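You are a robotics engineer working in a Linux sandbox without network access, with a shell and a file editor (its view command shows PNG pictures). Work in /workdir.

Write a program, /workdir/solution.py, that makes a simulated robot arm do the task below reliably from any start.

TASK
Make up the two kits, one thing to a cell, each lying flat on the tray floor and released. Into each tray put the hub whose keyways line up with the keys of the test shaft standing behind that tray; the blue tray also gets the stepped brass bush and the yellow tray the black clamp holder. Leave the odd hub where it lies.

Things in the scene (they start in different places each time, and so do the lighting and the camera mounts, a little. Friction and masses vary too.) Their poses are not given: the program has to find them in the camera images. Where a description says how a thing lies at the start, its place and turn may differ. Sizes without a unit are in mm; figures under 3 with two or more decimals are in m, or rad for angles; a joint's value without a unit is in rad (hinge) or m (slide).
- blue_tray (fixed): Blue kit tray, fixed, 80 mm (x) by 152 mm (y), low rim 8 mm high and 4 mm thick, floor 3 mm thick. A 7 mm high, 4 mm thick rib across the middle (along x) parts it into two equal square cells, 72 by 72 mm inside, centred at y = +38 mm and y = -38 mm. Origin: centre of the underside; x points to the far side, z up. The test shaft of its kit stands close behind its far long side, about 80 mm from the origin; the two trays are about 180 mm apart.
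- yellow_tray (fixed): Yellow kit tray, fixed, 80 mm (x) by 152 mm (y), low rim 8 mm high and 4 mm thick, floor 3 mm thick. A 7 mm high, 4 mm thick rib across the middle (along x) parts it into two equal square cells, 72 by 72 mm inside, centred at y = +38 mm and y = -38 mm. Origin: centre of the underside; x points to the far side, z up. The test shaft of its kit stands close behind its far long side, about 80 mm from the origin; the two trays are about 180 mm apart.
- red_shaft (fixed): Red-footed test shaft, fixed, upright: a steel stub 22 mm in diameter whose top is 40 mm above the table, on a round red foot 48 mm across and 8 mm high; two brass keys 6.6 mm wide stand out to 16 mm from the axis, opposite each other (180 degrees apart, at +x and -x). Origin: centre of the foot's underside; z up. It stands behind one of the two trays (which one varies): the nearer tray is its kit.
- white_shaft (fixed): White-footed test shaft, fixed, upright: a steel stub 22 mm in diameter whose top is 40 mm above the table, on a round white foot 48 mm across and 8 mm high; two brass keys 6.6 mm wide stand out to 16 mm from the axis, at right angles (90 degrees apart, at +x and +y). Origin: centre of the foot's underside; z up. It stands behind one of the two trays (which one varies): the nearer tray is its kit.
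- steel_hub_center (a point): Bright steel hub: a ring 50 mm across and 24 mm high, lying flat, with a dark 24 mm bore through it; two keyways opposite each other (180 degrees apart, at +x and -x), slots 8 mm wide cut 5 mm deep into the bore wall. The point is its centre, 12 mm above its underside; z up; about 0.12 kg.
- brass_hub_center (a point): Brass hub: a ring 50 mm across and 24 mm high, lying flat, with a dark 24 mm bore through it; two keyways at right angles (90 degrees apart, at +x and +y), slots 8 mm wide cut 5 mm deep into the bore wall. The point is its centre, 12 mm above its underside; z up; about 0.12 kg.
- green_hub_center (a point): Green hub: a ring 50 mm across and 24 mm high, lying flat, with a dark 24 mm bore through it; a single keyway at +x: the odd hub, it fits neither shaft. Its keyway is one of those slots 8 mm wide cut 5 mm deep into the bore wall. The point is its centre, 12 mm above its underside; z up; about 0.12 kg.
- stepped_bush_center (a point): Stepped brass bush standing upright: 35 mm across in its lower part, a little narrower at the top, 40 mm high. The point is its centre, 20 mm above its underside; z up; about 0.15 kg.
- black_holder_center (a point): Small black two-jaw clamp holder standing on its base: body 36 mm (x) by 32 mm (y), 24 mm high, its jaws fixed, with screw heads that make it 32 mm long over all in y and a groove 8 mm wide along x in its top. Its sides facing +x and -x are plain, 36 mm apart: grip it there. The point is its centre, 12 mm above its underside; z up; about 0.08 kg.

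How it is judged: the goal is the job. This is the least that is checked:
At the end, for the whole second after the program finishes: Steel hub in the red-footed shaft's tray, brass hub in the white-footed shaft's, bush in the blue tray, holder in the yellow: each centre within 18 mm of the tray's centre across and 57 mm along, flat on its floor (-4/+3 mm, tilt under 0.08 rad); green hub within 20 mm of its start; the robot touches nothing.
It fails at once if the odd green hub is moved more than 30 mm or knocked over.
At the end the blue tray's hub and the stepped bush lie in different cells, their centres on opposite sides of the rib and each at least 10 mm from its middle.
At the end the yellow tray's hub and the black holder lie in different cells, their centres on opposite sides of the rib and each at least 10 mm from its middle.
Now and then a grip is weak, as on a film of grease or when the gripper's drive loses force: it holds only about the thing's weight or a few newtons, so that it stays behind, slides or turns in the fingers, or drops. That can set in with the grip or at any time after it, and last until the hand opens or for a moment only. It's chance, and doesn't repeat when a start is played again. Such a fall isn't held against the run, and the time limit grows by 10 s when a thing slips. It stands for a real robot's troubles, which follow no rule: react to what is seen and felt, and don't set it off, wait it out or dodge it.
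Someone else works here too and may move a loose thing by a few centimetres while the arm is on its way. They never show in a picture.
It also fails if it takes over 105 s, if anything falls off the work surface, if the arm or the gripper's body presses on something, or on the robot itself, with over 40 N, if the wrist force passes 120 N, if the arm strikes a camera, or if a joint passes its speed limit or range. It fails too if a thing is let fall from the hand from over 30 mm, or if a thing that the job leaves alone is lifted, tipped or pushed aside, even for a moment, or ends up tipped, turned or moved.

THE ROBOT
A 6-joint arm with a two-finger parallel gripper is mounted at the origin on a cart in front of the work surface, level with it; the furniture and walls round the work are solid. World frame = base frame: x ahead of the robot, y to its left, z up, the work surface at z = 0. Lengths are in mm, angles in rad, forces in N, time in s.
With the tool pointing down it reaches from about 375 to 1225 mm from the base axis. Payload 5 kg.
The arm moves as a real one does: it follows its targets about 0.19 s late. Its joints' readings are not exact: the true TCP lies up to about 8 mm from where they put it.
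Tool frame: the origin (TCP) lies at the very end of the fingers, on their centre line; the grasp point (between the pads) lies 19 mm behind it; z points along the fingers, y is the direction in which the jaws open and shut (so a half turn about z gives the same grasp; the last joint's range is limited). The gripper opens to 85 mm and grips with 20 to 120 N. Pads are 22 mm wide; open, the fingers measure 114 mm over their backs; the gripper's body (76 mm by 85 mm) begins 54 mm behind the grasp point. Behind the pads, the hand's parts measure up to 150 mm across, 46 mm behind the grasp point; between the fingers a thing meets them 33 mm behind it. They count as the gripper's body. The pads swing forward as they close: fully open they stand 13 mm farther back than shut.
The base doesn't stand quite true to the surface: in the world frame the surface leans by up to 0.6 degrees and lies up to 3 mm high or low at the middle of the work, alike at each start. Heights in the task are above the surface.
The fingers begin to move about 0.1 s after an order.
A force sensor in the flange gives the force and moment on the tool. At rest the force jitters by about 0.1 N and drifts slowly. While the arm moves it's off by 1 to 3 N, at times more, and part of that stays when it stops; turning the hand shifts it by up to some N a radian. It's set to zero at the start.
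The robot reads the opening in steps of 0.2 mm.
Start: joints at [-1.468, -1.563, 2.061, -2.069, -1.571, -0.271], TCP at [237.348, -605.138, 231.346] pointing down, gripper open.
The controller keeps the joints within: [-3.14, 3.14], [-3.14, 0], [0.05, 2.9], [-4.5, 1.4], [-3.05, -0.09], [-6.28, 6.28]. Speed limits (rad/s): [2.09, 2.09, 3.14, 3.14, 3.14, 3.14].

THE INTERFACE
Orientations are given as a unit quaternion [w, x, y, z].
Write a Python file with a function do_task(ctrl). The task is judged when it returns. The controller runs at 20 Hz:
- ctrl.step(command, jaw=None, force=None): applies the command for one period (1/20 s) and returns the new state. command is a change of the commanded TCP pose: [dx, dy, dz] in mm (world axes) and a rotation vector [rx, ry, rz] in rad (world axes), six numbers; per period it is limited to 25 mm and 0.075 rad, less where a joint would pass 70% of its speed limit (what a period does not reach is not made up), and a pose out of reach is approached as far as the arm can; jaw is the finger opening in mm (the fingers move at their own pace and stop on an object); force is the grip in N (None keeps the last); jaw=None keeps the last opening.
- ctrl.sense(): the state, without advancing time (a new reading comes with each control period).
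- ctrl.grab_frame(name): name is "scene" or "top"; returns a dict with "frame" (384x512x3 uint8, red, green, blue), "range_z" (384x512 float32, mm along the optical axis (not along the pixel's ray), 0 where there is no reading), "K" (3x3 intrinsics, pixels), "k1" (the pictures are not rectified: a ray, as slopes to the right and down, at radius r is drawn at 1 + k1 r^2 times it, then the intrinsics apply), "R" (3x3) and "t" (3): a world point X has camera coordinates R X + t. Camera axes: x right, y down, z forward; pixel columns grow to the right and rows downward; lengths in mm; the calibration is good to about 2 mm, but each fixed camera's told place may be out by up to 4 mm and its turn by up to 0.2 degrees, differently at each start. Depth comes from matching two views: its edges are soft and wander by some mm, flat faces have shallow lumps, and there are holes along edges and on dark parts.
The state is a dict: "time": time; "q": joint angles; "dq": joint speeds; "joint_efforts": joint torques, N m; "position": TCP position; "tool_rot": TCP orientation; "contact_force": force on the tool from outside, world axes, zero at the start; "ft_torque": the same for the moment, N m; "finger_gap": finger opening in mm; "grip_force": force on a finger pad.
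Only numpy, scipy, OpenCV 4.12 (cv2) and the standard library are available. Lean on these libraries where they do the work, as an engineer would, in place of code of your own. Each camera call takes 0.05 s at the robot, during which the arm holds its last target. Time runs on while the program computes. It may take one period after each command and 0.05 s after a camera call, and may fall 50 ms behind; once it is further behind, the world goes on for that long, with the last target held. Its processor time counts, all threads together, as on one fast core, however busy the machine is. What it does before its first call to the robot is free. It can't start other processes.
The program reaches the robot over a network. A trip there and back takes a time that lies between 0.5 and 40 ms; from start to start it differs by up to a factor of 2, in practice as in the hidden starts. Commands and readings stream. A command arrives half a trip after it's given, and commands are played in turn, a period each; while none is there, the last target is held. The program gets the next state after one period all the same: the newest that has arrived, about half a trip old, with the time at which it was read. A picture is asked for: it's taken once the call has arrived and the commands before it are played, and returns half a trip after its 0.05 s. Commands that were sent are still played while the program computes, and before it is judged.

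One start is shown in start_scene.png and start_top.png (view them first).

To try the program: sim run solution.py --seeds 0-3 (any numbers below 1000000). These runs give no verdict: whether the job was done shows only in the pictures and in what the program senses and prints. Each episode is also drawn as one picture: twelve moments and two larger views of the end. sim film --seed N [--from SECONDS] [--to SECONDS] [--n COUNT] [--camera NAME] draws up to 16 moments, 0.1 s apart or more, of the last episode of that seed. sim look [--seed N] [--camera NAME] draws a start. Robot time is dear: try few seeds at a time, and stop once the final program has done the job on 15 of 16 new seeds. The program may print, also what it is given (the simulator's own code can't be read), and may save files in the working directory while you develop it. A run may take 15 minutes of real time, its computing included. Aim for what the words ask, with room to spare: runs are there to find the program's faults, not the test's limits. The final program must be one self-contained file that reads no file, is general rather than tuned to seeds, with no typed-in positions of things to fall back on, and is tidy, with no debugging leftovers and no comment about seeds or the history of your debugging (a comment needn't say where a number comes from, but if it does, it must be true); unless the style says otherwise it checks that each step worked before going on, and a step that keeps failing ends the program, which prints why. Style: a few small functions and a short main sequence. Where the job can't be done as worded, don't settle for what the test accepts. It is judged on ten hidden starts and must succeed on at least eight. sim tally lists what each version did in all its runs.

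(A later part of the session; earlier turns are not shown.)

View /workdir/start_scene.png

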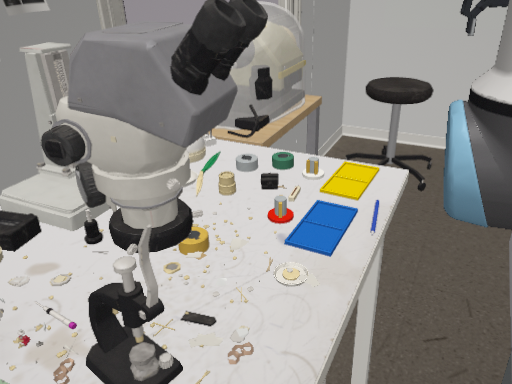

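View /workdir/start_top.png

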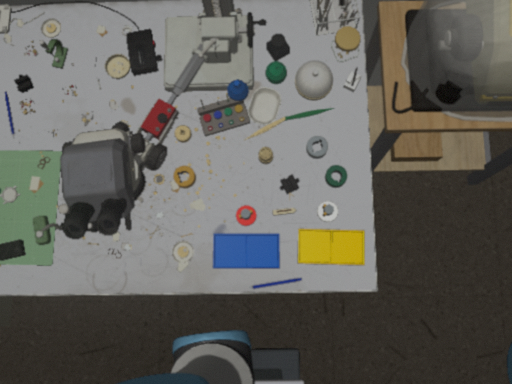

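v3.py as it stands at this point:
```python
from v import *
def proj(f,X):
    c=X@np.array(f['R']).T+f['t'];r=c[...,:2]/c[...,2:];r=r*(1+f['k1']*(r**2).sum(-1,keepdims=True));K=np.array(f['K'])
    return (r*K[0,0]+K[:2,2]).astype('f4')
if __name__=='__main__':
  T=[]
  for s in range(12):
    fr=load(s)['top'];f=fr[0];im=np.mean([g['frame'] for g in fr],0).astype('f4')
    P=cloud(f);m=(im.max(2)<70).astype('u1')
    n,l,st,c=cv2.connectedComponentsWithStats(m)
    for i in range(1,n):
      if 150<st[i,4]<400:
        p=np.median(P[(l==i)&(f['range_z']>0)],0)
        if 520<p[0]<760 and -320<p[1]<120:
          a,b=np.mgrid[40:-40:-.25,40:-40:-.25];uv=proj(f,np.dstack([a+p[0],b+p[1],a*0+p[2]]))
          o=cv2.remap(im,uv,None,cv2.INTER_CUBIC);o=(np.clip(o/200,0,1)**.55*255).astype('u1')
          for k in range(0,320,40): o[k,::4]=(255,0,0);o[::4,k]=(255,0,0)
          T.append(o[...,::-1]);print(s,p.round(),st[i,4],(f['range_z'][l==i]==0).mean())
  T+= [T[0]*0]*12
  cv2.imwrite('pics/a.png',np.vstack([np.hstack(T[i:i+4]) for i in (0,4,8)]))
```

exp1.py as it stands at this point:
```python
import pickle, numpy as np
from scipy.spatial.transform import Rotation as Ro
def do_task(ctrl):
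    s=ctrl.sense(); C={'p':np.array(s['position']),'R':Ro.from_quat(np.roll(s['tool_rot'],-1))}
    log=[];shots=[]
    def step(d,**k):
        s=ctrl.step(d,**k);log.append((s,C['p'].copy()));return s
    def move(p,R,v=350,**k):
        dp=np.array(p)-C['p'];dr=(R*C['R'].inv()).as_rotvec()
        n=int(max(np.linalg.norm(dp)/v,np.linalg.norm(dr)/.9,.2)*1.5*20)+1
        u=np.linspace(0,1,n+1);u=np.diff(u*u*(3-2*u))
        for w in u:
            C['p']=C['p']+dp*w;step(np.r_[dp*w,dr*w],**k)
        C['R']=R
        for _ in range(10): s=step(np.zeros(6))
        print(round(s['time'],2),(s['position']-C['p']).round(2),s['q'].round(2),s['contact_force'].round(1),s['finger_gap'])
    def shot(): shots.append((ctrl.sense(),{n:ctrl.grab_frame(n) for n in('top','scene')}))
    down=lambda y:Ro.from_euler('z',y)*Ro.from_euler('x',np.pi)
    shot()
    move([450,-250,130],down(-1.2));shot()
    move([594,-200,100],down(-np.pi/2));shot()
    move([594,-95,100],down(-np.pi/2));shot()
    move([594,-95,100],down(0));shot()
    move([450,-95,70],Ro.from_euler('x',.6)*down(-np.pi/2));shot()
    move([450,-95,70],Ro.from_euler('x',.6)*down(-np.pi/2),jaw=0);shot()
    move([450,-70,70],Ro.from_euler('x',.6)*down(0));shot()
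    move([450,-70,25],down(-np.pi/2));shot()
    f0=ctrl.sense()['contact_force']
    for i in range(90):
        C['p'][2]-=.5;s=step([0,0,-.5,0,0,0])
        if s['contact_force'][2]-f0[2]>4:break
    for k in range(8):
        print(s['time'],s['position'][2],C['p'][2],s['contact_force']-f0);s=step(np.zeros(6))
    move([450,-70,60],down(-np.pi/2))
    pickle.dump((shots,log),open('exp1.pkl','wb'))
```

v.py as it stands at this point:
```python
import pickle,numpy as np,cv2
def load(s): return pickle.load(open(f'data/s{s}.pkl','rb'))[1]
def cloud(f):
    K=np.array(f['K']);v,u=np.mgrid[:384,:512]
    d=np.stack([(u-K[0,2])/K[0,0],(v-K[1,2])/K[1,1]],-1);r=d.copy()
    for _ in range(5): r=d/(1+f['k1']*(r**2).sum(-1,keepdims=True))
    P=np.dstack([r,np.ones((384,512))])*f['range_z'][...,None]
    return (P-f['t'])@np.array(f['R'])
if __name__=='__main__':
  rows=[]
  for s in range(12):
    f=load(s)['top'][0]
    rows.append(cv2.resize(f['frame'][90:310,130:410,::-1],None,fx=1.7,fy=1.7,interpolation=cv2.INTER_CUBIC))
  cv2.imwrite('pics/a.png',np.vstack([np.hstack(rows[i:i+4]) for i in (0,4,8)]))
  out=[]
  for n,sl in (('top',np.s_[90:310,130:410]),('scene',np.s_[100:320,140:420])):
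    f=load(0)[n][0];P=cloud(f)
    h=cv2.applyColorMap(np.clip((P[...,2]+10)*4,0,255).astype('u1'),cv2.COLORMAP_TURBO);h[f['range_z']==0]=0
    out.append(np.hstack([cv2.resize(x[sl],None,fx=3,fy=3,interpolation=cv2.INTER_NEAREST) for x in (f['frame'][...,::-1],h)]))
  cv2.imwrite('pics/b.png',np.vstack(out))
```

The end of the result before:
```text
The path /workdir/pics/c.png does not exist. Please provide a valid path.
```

```bash
cd /workdir; python3 - <<'E'
t=open('exp1.py').read()
a=t.index("    move([450,-70,25]")
t=t[:a]+'''    move([450,-70,14],down(-np.pi/2));shot()
    pickle.dump((shots,log),open('exp1.pkl','wb'))
    f0=ctrl.sense()['contact_force']
    for i in range(90):
        C['p'][2]-=.15;s=step([0,0,-.15,0,0,0])
        if i%5==0: print(round(s['time'],2),s['position'][2].round(2),C['p'][2].round(2),(s['contact_force']-f0).round(1))
        if s['contact_force'][2]-f0[2]>3:break
    for k in range(10):
        print(round(s['time'],2),s['position'][2].round(2),C['p'][2].round(2),(s['contact_force']-f0).round(1));d=5*(k<2);C['p'][2]+=d;s=step([0,0,d,0,0,0])
    for k in range(20):
        s=step(np.zeros(6),jaw=70);print(s['finger_gap'],end=' ')
    pickle.dump((shots,log),open('exp1.pkl','wb'))
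'''
open('exp1.py','w').write(t)
E
sim run exp1.py --seeds 0
python3 - <<'E'
from v import *
sh,log=pickle.load(open('exp1.pkl','rb'))
for n,sl,o in(('top',np.s_[110:340,160:460],'b'),('scene',np.s_[60:290,170:470],'c')):
  T=[cv2.resize(f[n]['frame'][sl][...,::-1],None,fx=2,fy=2,interpolation=cv2.INTER_CUBIC) for s,f in sh]
  cv2.imwrite(f'pics/{o}.png',np.vstack([np.hstack(T[i:i+3]) for i in (0,3,6)]))
E
```

View /workdir/pics/b.png

View /workdir/pics/c.png

```text
seed 0: ran (24.46 s)
  peaks (forces smoothed over 0.04 s; joint_speed as a share of its limit): {'wrist_N': 14.01, 'joint_speed': 0.38}
  printed:
    2.47 [-0.05 -0.08  0.03] [-0.85 -1.69  2.39 -2.28 -1.57  0.35] [-0.5  0.3 -0.5] 85.434
    3.79 [-0.21 -0.08  0.04] [-0.61 -1.45  2.22 -2.35 -1.57  0.96] [ 1.6 -0.8 -0.5] 85.434
    4.92 [ 0.01 -0.24  0.01] [-0.45 -1.49  2.27 -2.35 -1.57  1.12] [ 1.9 -0.6 -0.3] 85.434
    8.19 [ 0. -0.  0.] [-0.45 -1.49  2.27 -2.35 -1.57 -0.45] [-5.7 -2.4  0.2] 85.434
    11.61 [0.02 0.   0.  ] [-0.86 -1.56  2.41 -1.94 -1.2   0.61] [ 1.5 -1.   2.3] 85.434
    12.58 [ 0. -0.  0.] [-0.86 -1.56  2.41 -1.94 -1.2   0.61] [ 1.9 -0.9  2.3] 0.0
    15.86 [ 0.01 -0.01  0.  ] [-0.83 -1.58  2.43 -1.96 -1.18 -0.92] [-5.8 -2.9  1.3] 0.0
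    19.28 [ 0.01 -0.    0.01] [-0.55 -1.56  2.59 -2.6  -1.57  1.02] [ 1.9 -0.8 -0.1] 0.0
    19.45 14.0 13.85 [0.1 0.3 0.2]
    19.7 13.62 13.1 [ 0.4  0.5 -0.1]
    19.95 12.91 12.35 [-0.2  0.3  0.5]
    20.2 12.16 11.6 [0.2 0.7 0.6]
    20.45 11.41 10.85 [0.2 0.4 0.1]
    20.7 10.67 10.1 [ 0.5  0.6 -0.2]
    20.95 9.91 9.35 [-0.1  0.7  0.1]
    21.2 9.16 8.6 [-0.3  0.8  0.7]
    21.45 8.41 7.85 [0.  1.  0.4]
    21.65 7.83 7.25 [-1.5  2.4  5.1]
    21.7 7.76 12.25 [-7.   4.6 17.4]
    21.75 8.06 17.25 [ 0.1  2.  -1.1]
    21.8 9.52 17.25 [ 0.1  1.  -0.5]
    21.85 11.74 17.25 [0.8 0.4 1. ]
    21.9 13.68 17.25 [-0.2  0.5  0.5]
    21.95 15.05 17.25 [-0.3  0.8 -0. ]
    22.0 15.92 17.25 [-0.7  0.9  0.3]
    22.05 16.47 17.25 [-0.6  0.8  0.3]
    22.1 16.78 17.25 [-0.4  0.6  0.3]
    0.0 0.0 4.6979999999999995 12.005999999999998 19.488 26.970000000000002 34.452000000000005 41.934 49.416000000000004 56.897999999999996 64.03200000000001 69.6 69.948 69.948 69.948 69.948 69.948 69.948 69.948 69.948 
seed 0 drawn, picture: /workdir/pics/film_16_0.png
1 run
```

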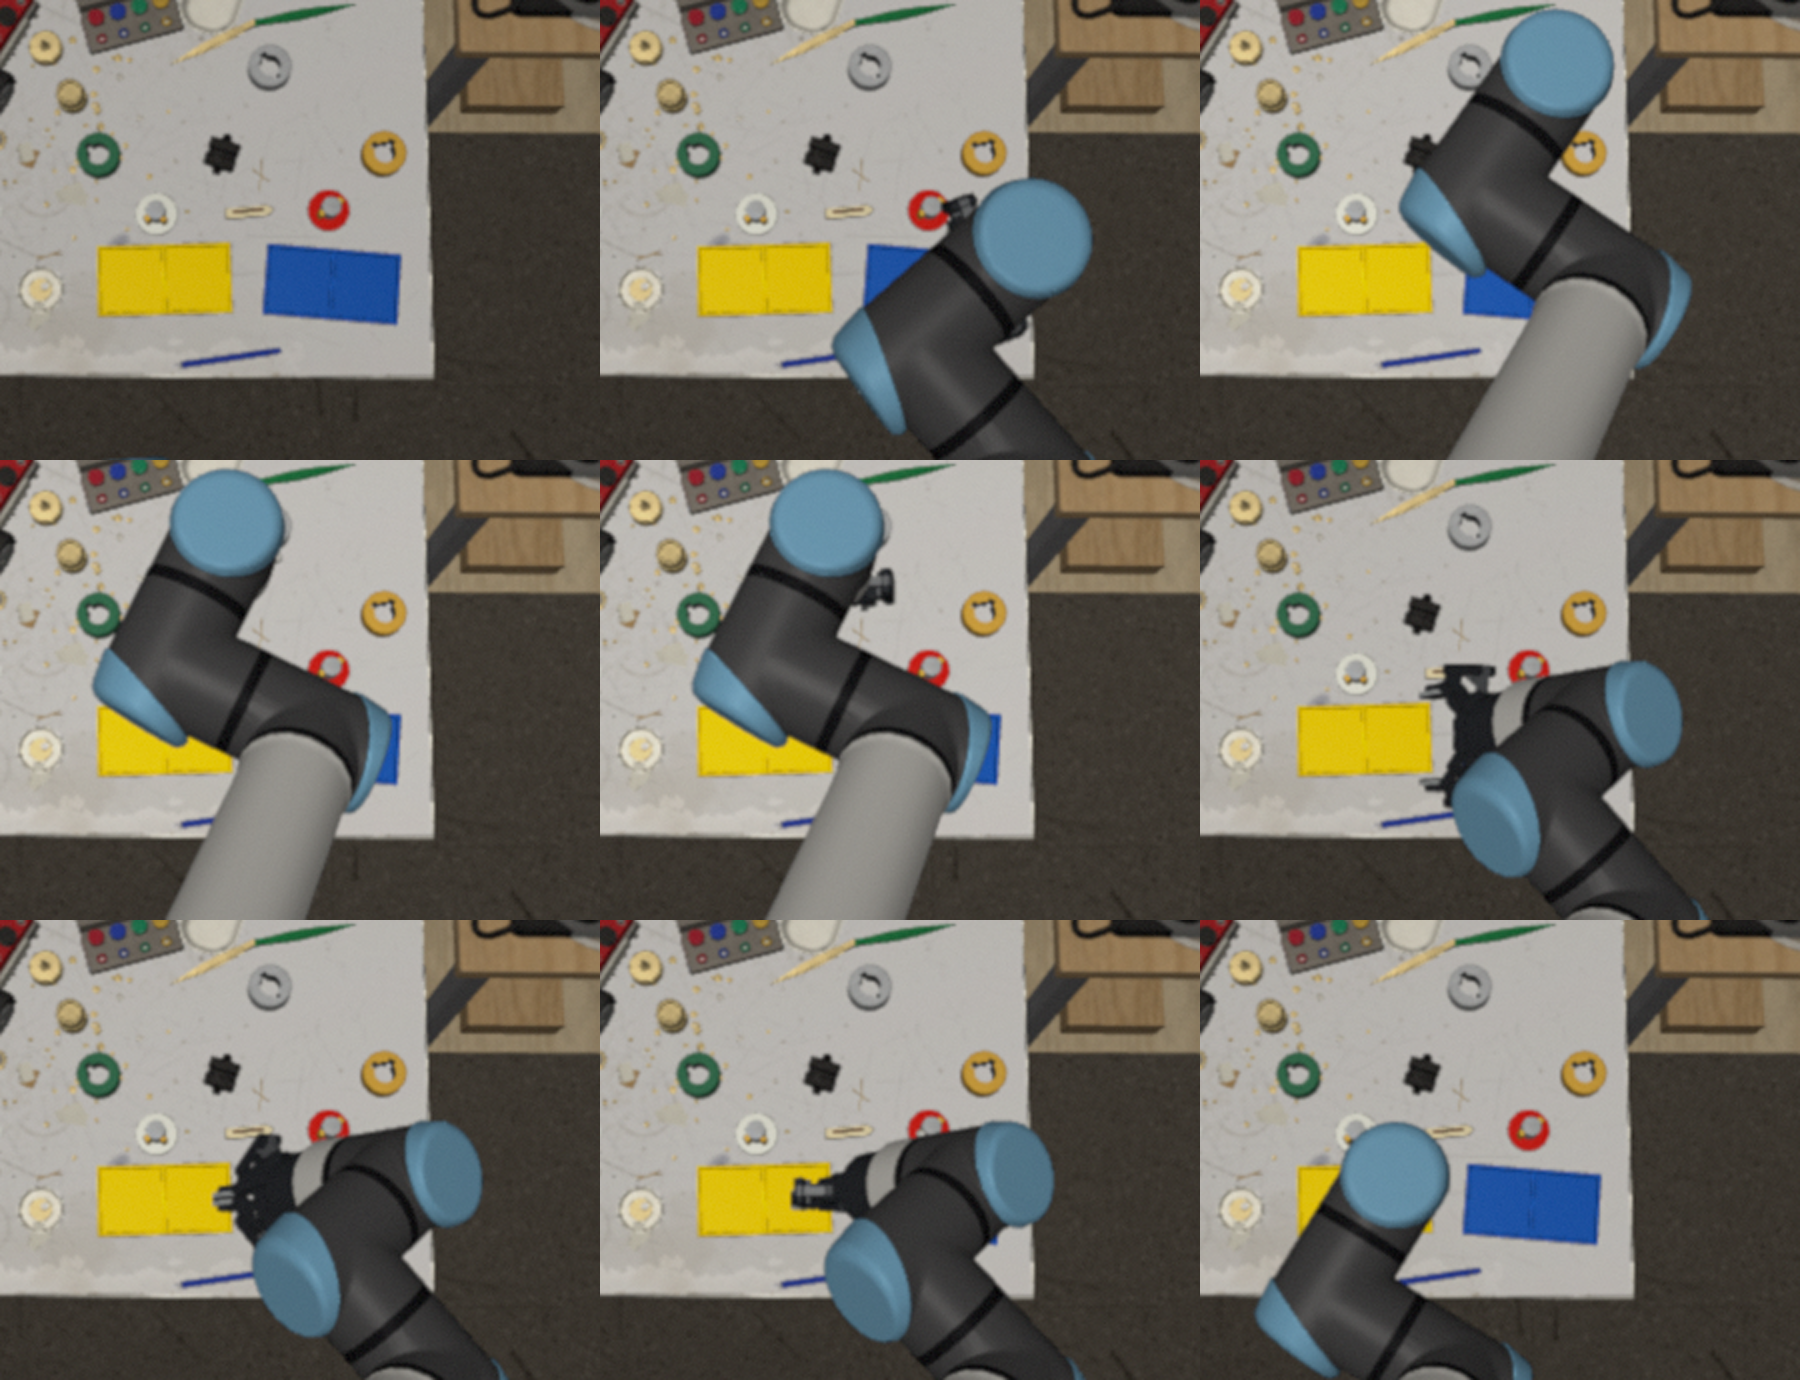

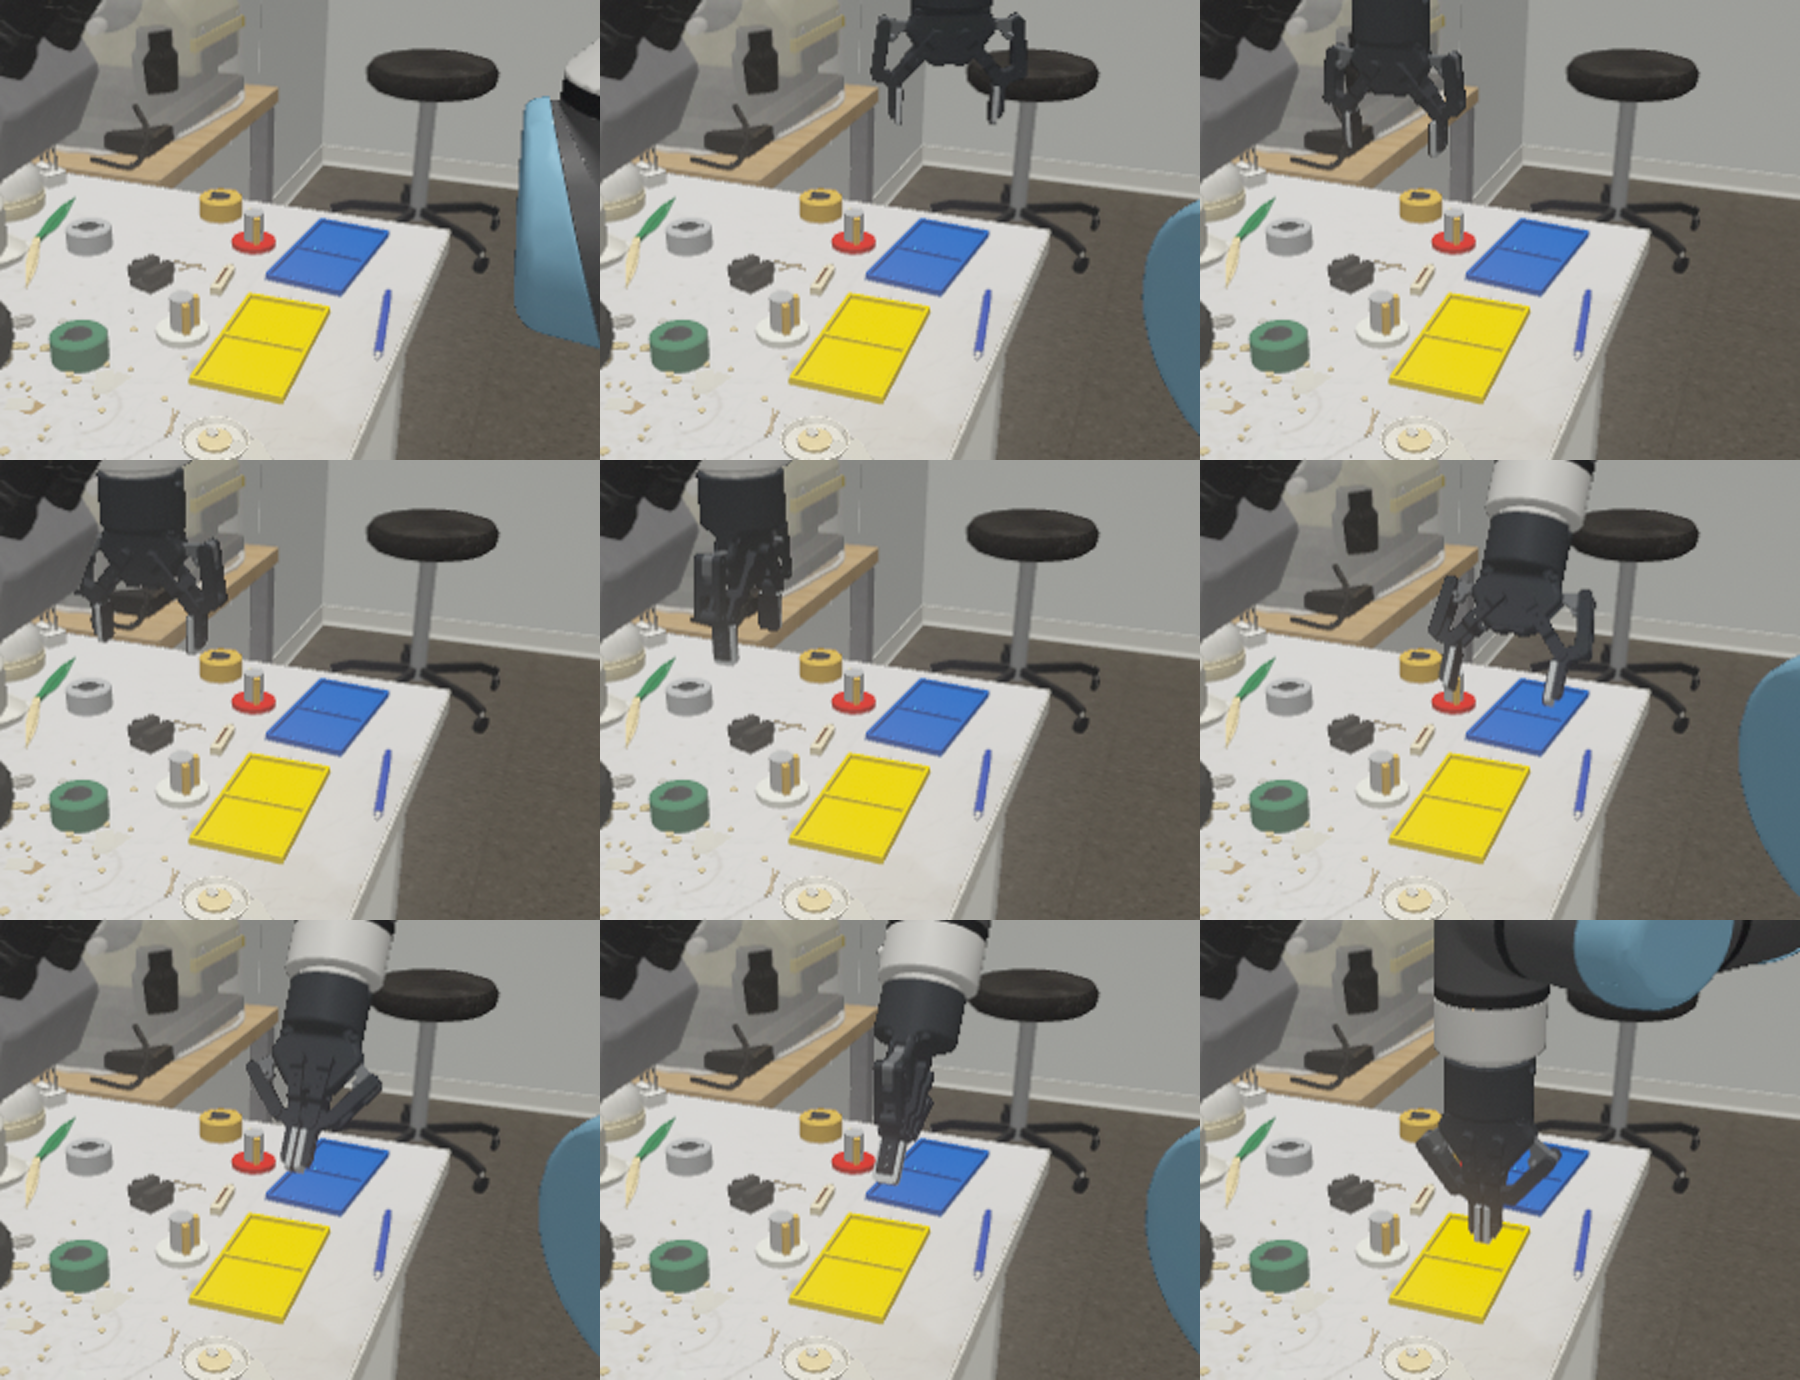

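```bash
cd /workdir; cat > v4.py <<'E'
from v import *
from v3 import proj
np.set_printoptions(linewidth=200,suppress=True,precision=1)
def hm(P,x0,y0,nx,ny,r=2):
    H=np.full((nx,ny),-20.);i=((x0-P[:,0])/r).astype(int);j=((y0-P[:,1])/r).astype(int)
    ok=(i>=0)&(i<nx)&(j>=0)&(j<ny);np.maximum.at(H,(i[ok],j[ok]),P[ok,2]);return cv2.dilate(H,np.ones((2,2)))
def draw(H,x0,y0):
    im=cv2.resize(cv2.applyColorMap(np.clip((H+20)/2,0,255).astype('u1'),cv2.COLORMAP_TURBO),None,fx=2,fy=2,interpolation=0)
    for x in range(100,1150,100): cv2.line(im,(0,x0-x),(1000,x0-x),(200,200,200),1);cv2.putText(im,str(x),(0,x0-x),0,.5,(255,255,255))
    for y in range(-500,450,100): cv2.line(im,(y0-y,0),(y0-y,900),(200,200,200),1);cv2.putText(im,str(y),(y0-y,15),0,.5,(255,255,255))
    return im
T=[]
for s in (2,6,7,8):
    P=np.vstack([cloud(f)[f['range_z']>0] for f in load(s)['top']]);T.append(draw(hm(P,850,300,225,225),850,300))
sh,log=pickle.load(open('exp1.pkl','rb'))
U=[]
for k in (2,3,8,6):
    s,fr=sh[k];f=fr['top'];P=cloud(f);U.append(draw(hm(P[f['range_z']>0]-[0,0,s['position'][2]*1.],700,100,225,225),700,100))
    hsv=cv2.cvtColor(f['frame'],cv2.COLOR_RGB2HSV);m=((abs(hsv[...,0].astype(int)-102)<8)&(hsv[...,1]>60)&(P[...,2]>250)&(f['range_z']>0)).astype('u1')
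    n,l,st,c=cv2.connectedComponentsWithStats(m)
    print(s['position'],s['q'])
    for i in range(1,n):
        if st[i,4]>300: Q=P[l==i];print('  ',st[i,4],Q.mean(0)-s['position'],Q.min(0)-s['position'],Q.max(0)-s['position'])
cv2.imwrite('pics/a.png',np.vstack([np.hstack(T),np.hstack(U)]))
# tool length from UR10e DH
def fk(q):
    d=[180.7,0,0,174.15,119.85,116.55];a=[0,-612.7,-571.55,0,0,0];al=[np.pi/2,0,0,np.pi/2,-np.pi/2,0];T=np.diag([-1,-1,1,1.]);o=[]
    for i in range(6):
        c,s,ca,sa=np.cos(q[i]),np.sin(q[i]),np.cos(al[i]),np.sin(al[i])
        T=T@np.array([[c,-s*ca,s*sa,a[i]*c],[s,c*ca,-c*sa,a[i]*s],[0,sa,ca,d[i]],[0,0,0,1]]);o.append(T[:3,3])
    return np.array(o)
for k in (0,3,6): print(fk(sh[k][0]['q'])-sh[k][0]['position'])
E
python3 v4.py
```

View /workdir/pics/a.png

```text
[ 593.8 -200.1  100. ] [-0.6 -1.4  2.2 -2.3 -1.6  1. ]
   2128 [ -4.1   6.8 336.2] [-45.  -39.5 164.3] [ 93.5  48.7 347.7]
   929 [-126.7   97.8  317.5] [-161.7   57.   152.4] [-65.2 127.6 337.8]
   379 [-192.7  -81.2  315.5] [-235.1 -133.1  165.3] [-140.3  -54.9  336.6]
[594.  -95.2 100. ] [-0.5 -1.5  2.3 -2.4 -1.6  1.1]
   2228 [ -5.2   4.  336.4] [-46.  -39.9 213.1] [ 54.   50.3 346.8]
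   846 [-140.3   75.2  320.9] [-171.8   37.   164.9] [-98.6 110.3 337.9]
   443 [-180.7 -109.6  317.5] [-224.3 -143.5  158.5] [-132.7  -89.4  337.3]
[450. -70.  14.] [-0.5 -1.6  2.6 -2.6 -1.6  1. ]
   2084 [ -3.4   5.4 338.4] [-45.  -41.3 283.6] [ 47.4  51.6 348.4]
   559 [-129.7   88.6  323.9] [-165.6   55.1  259.4] [-89.2 119.6 339.3]
[450. -95.  70.] [-0.9 -1.6  2.4 -1.9 -1.2  0.6]
   1366 [   0.3 -175.8  288. ] [ -40.6 -219.3  187. ] [  51.2 -145.8  308.7]
   1775 [-85.3 -54.2 331.2] [-134.6  -85.7  180.4] [-32.2 -22.1 358. ]
   317 [-196.1 -203.5  328.6] [-234.  -233.1  276.1] [-163.9 -168.9  342.6]
[[-237.3  605.1  -50.6]
 [-236.9  600.6  562. ]
 [-185.3  101.1  289.1]
 [ -12.1  118.9  289.1]
 [   0.2   -0.3  289.1]
 [   0.2   -0.3  172.5]]
[[-594.    95.2   80.7]
 [-548.8   73.2  691.3]
 [-183.7 -104.2  289. ]
 [-107.5   52.4  289. ]
 [   0.3    0.   289. ]
 [   0.3    0.   172.4]]
[[-450.    95.   110.7]
 [-446.1   90.4  723.4]
 [-201.2 -196.1  293.7]
 [ -68.8  -83.   293.7]
 [   0.3 -163.8  238.4]
 [   0.3  -98.   142.2]]
```

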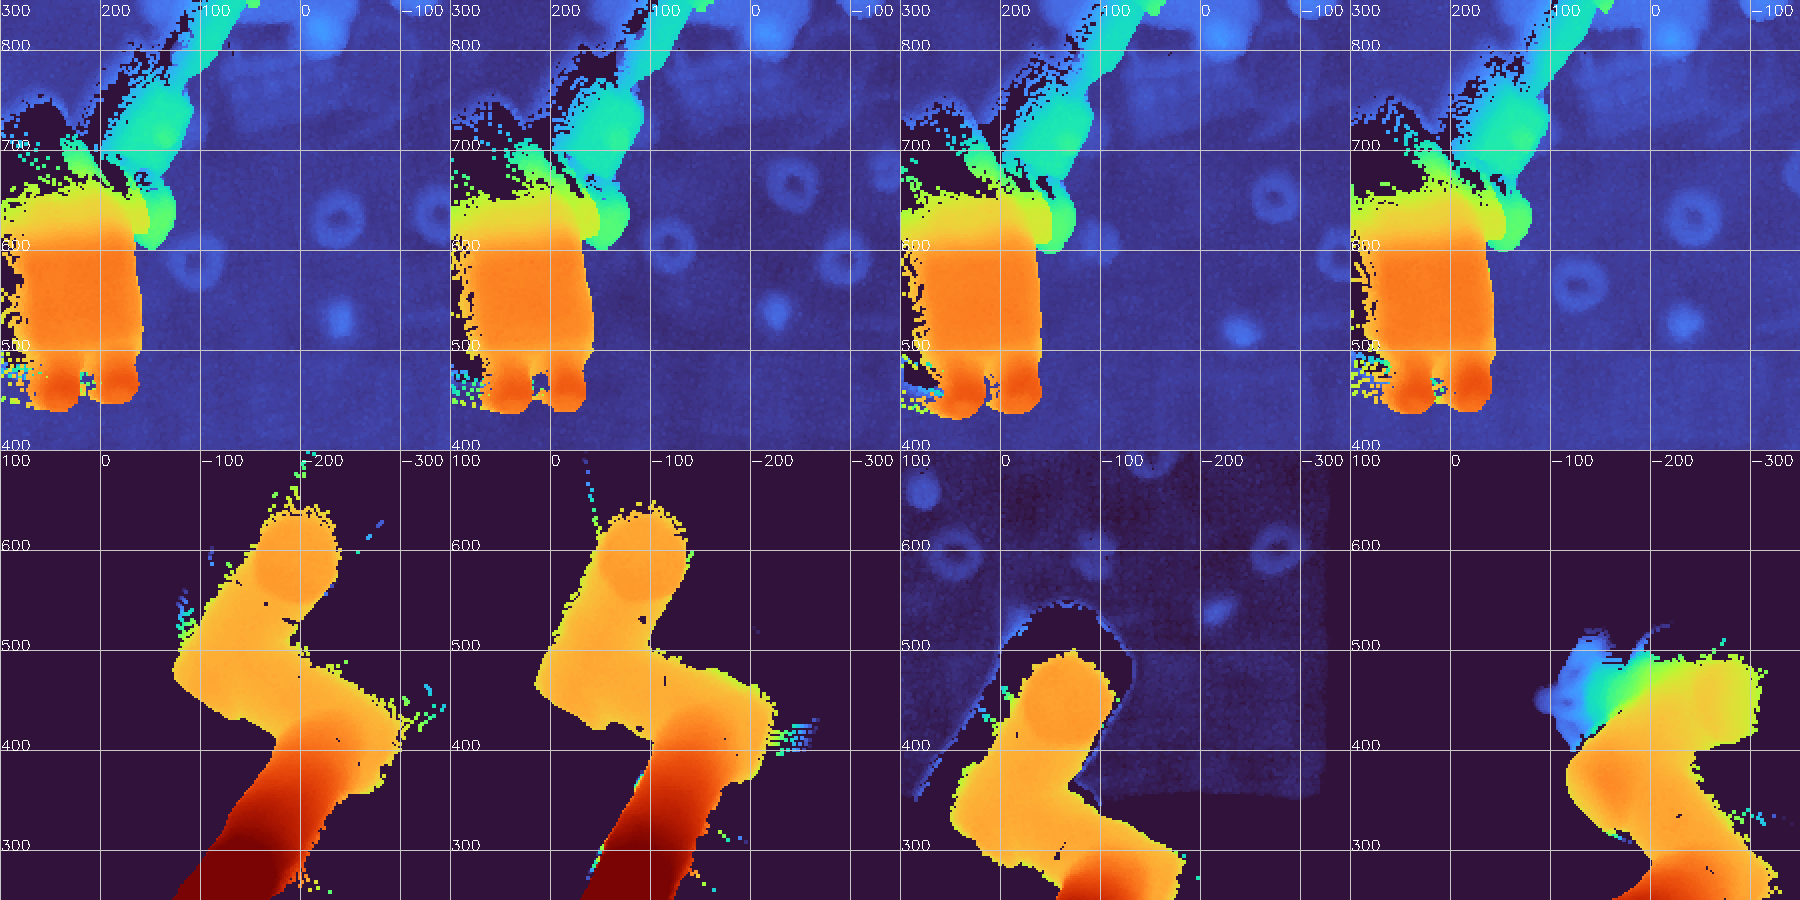

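```bash
cd /workdir; cat > v5.py <<'E'
from v import *
from v3 import proj
from scipy import ndimage as ni
np.set_printoptions(linewidth=200,suppress=True,precision=2)
GX,GY=np.meshgrid(np.arange(330,900,2.),np.arange(-400,300,2.),indexing='ij')
def prep(fr):
    f=dict(fr[0]);z=np.array([g['range_z'] for g in fr]);n=(z>0).sum(0);f['range_z']=z.sum(0)/np.maximum(n,1)
    P=cloud(f);ok=n>0
    Q=P[ok&(P[...,0]>380)&(P[...,0]<800)&(abs(P[...,1]+50)<250)&(abs(P[...,2])<20)]
    for _ in range(4):
        A=np.c_[Q[:,:2],np.ones(len(Q))];c=np.linalg.lstsq(A,Q[:,2],rcond=None)[0];r=Q[:,2]-A@c;Q=Q[abs(r)<2*r.std()]
    h=P[...,2]-P[...,:2]@c[:2]-c[2]
    h=h[tuple(ni.distance_transform_edt(~ok,return_distances=False,return_indices=True))].astype('f4')
    im=np.mean([g['frame'] for g in fr],0).astype('f4');w=np.median(im[abs(h)<3],0)
    return f,c,h,im/w,w
def ortho(f,c,a,z): return cv2.remap(a,proj(f,np.dstack([GX,GY,GX*c[0]+GY*c[1]+c[2]+z])),None,cv2.INTER_LINEAR)
a,b=np.mgrid[-16:17,-16:17]*2.;R=np.hypot(a,b)
if __name__=='__main__':
 for s in range(12):
    f,c,h,im,w=prep(load(s)['top'][:3]);print('seed',s,w)
    for nm,ri,ro,z in(('hub',13,25,24),('bush',0,16,40)):
        H=np.clip(ortho(f,c,h,z),-10,60);I=ortho(f,c,im,z)
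        T=cv2.GaussianBlur(((R>=ri)&(R<=ro)).astype('f4'),None,1.5)*z
        M=(R<ro+7).astype('f4');M/=M.sum()
        E=np.sqrt(abs(cv2.filter2D(H*H,-1,M)-2*cv2.filter2D(H,-1,M*T)+(M*T*T).sum()))
        F=((R>=ri+3*(ri>0))&(R<=ro-3)).astype('f4');C=cv2.filter2D(I,-1,F/F.sum())
        pk=np.argwhere((E==ni.minimum_filter(E,15))&(E<9))
        for i,j in sorted(pk,key=lambda p:E[tuple(p)])[:5]:
            o=''
            Im=ortho(f,c,im,z/2);col=C[i,j]
            if 20<i<260 and 20<j<330:
              sat=np.clip(np.linalg.norm(Im/Im.mean(2,keepdims=True)-1,axis=2)/np.linalg.norm(col/col.mean()-1),0,1)
              S=cv2.filter2D(sat,-1,cv2.GaussianBlur(((R<=ro)&(R>ro-6)).astype('f4')-((R>ro)&(R<ro+5)),None,.7))[i-4:i+5,j-4:j+5]
              S=cv2.resize(S,None,fx=5,fy=5,interpolation=cv2.INTER_CUBIC);e=cv2.resize(E[i-4:i+5,j-4:j+5],None,fx=5,fy=5,interpolation=cv2.INTER_CUBIC)
              o=(np.array(np.unravel_index(S.argmax(),S.shape))-np.unravel_index(e.argmin(),S.shape))*.4
            if s<7: print('  ',nm,GX[i,j],GY[i,j],E[i,j].round(1),col,o)
 sh,log=pickle.load(open('exp1.pkl','rb'))
 f0=sh[0][1]['top']
 for k in (6,7):
    s,fr=sh[k];f=fr['top'];p=s['position'];a,b=np.mgrid[30:-30:-.1,30:-30:-.1]
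    o=cv2.remap(f['frame'],proj(f,np.dstack([a+p[0],b+p[1],a*0+p[2]+2])),None,cv2.INTER_CUBIC)
    for q in range(0,600,50): o[q,::4]=255;o[::4,q]=255
    o[300]=o[:,300]=(255,0,0)
    cv2.imwrite(f'pics/t{k}.png',o[...,::-1])
 T=[cv2.imread(f'pics/t{k}.png') for k in (6,7)]
 s,fr=sh[8];f=fr['top'];p=s['position'];a,b=np.mgrid[60:-60:-.2,60:-60:-.2]
 o=cv2.remap(f['frame'],proj(f,np.dstack([a+p[0],b+p[1],a*0+p[2]+336])),None,cv2.INTER_CUBIC)
 m=(o[...,2].astype(int)-o[...,0]>35);print(a[m].mean(),b[m].mean(),np.sqrt(m.sum()*.04/np.pi))
 cv2.imwrite('pics/a.png',np.hstack(T+[o[...,::-1]]))
E
python3 v5.py
```

View /workdir/pics/a.png

```text
seed 0 [170. 167. 162.]
   hub 696.0 -150.0 3.2 [0.8  0.81 0.83] [4.  0.4]
   hub 594.0 44.0 3.7 [0.29 0.54 0.41] [2.8 2.4]
   hub 600.0 -276.0 4.0 [1.03 0.82 0.35] [ 0.  -1.6]
   hub 760.0 -14.0 8.0 [0.56 0.59 0.45] [ 9.6 -3.2]
   hub 766.0 48.0 8.1 [0.48 0.43 0.48] [3.6 0. ]
   bush 656.0 76.0 5.3 [0.86 0.77 0.55] [6. 2.]
   bush 526.0 -20.0 8.4 [0.91 0.9  0.86] [-7.2  2. ]
   bush 534.0 -214.0 8.7 [0.87 0.72 0.7 ] [-9.2  8. ]
seed 1 [172.   173.33 161.67]
   hub 632.0 -280.0 4.2 [0.92 0.69 0.3 ] [ 2.8 -1.2]
   hub 654.0 16.0 4.2 [0.75 0.78 0.8 ] [ 3.2 -2.4]
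   hub 688.0 -214.0 4.6 [0.28 0.55 0.42] [ 2.  -2.8]
   hub 754.0 -8.0 7.6 [0.57 0.58 0.44] [ 9.6 -4. ]
   hub 738.0 44.0 7.7 [0.56 0.43 0.49] [1.6 5.2]
   bush 694.0 -128.0 7.2 [0.86 0.77 0.57] [0.8 0. ]
   bush 510.0 -20.0 7.3 [0.8  0.8  0.78] [-4.4  7.6]
   bush 522.0 -210.0 8.3 [0.8  0.62 0.62] [-9.6  7.6]
seed 2 [177.33 175.67 174.  ]
   hub 636.0 -140.0 3.3 [0.29 0.52 0.4 ] [ 0.  -1.6]
   hub 628.0 -38.0 3.8 [0.8  0.81 0.82] [2. 0.]
   hub 588.0 104.0 4.0 [1.04 0.8  0.32] [0.8 0.4]
   hub 746.0 40.0 8.0 [0.56 0.44 0.5 ] [-1.2  5.2]
   hub 752.0 14.0 8.3 [0.44 0.51 0.53] [-0.8  6.4]
   bush 680.0 -196.0 4.1 [0.87 0.78 0.56] [ 0.8 -2.4]
   bush 530.0 -40.0 7.2 [0.83 0.68 0.66] [-8.4 -8.8]
seed 3 [175.   171.67 170.67]
   hub 596.0 64.0 3.8 [0.31 0.59 0.45] [3.2 2.4]
   hub 650.0 -10.0 4.0 [0.81 0.79 0.83] [3.6 2.4]
   hub 604.0 -296.0 5.3 [0.95 0.74 0.3 ] [ 0.8 -1.2]
   hub 754.0 -16.0 8.3 [0.54 0.58 0.44] [ 8.  -2.8]
   hub 736.0 34.0 8.5 [0.53 0.44 0.49] [3.6 6. ]
   bush 634.0 -150.0 5.7 [0.93 0.85 0.62] [-0.8 -0.8]
   bush 512.0 -220.0 6.9 [0.87 0.85 0.84] [-6.4 -0.4]
   bush 520.0 -40.0 7.9 [0.83 0.65 0.65] [-8.  -6.8]
seed 4 [150.   150.33 150.67]
   hub 582.0 -264.0 3.9 [0.91 0.71 0.26] [ 1.6 -2.8]
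   hub 588.0 -126.0 4.0 [0.3  0.57 0.43] [ 0.8 -1.6]
   hub 654.0 -34.0 4.1 [0.77 0.76 0.81] [ 1.2 -1.2]
   hub 736.0 44.0 8.2 [0.59 0.47 0.52] [2. 2.]
   hub 754.0 -16.0 8.3 [0.6  0.61 0.47] [8.  4.8]
   bush 642.0 -202.0 6.7 [0.9  0.81 0.58] [ 2.  -3.2]
   bush 528.0 -204.0 8.6 [0.83 0.8  0.79] [-1.2 -6. ]
   bush 524.0 -22.0 9.0 [0.87 0.63 0.62] [-9.6 -8.4]
seed 5 [152.   153.67 156.67]
   hub 596.0 -272.0 3.6 [1.03 0.81 0.33] [0.  0.4]
   hub 592.0 78.0 3.7 [0.79 0.77 0.81] [ 2.8 -1.2]
   hub 632.0 -154.0 4.1 [0.29 0.6  0.45] [ 3.2 -0.8]
   hub 740.0 36.0 8.0 [0.57 0.46 0.53] [2. 6.]
   hub 766.0 -60.0 8.8 [1.01 0.99 0.93] [ 2.8 -9.2]
   bush 658.0 -88.0 4.0 [0.9  0.81 0.58] [-0.8 -0.8]
   bush 518.0 -38.0 6.8 [0.91 0.64 0.64] [-9.2 -7.2]
   bush 536.0 -200.0 8.5 [0.85 0.82 0.82] [ 9.6 -4. ]
seed 6 [152.33 152.33 154.33]
   hub 604.0 80.0 3.3 [0.93 0.76 0.4 ] [-0.4  1.2]
   hub 592.0 -94.0 4.1 [0.86 0.84 0.87] [2.8 1.2]
   hub 664.0 -44.0 4.2 [0.4 0.6 0.5] [1.6 2. ]
   hub 754.0 -14.0 8.1 [0.61 0.63 0.52] [ 9.6 -0.8]
   hub 744.0 38.0 8.5 [0.61 0.51 0.58] [2.  6.4]
   bush 592.0 -242.0 5.0 [0.9  0.82 0.62] [ 4.8 -4. ]
   bush 536.0 -26.0 7.6 [0.92 0.7  0.68] [-8.4  5.6]
seed 7 [160.   158.67 158.33]
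seed 8 [160.   161.33 162.33]
seed 9 [153.67 153.33 155.67]
seed 10 [185.67 180.33 177.  ]
seed 11 [160.67 158.   155.33]
-2.7743819293597736 1.5170900141883126 45.03434623958531
```

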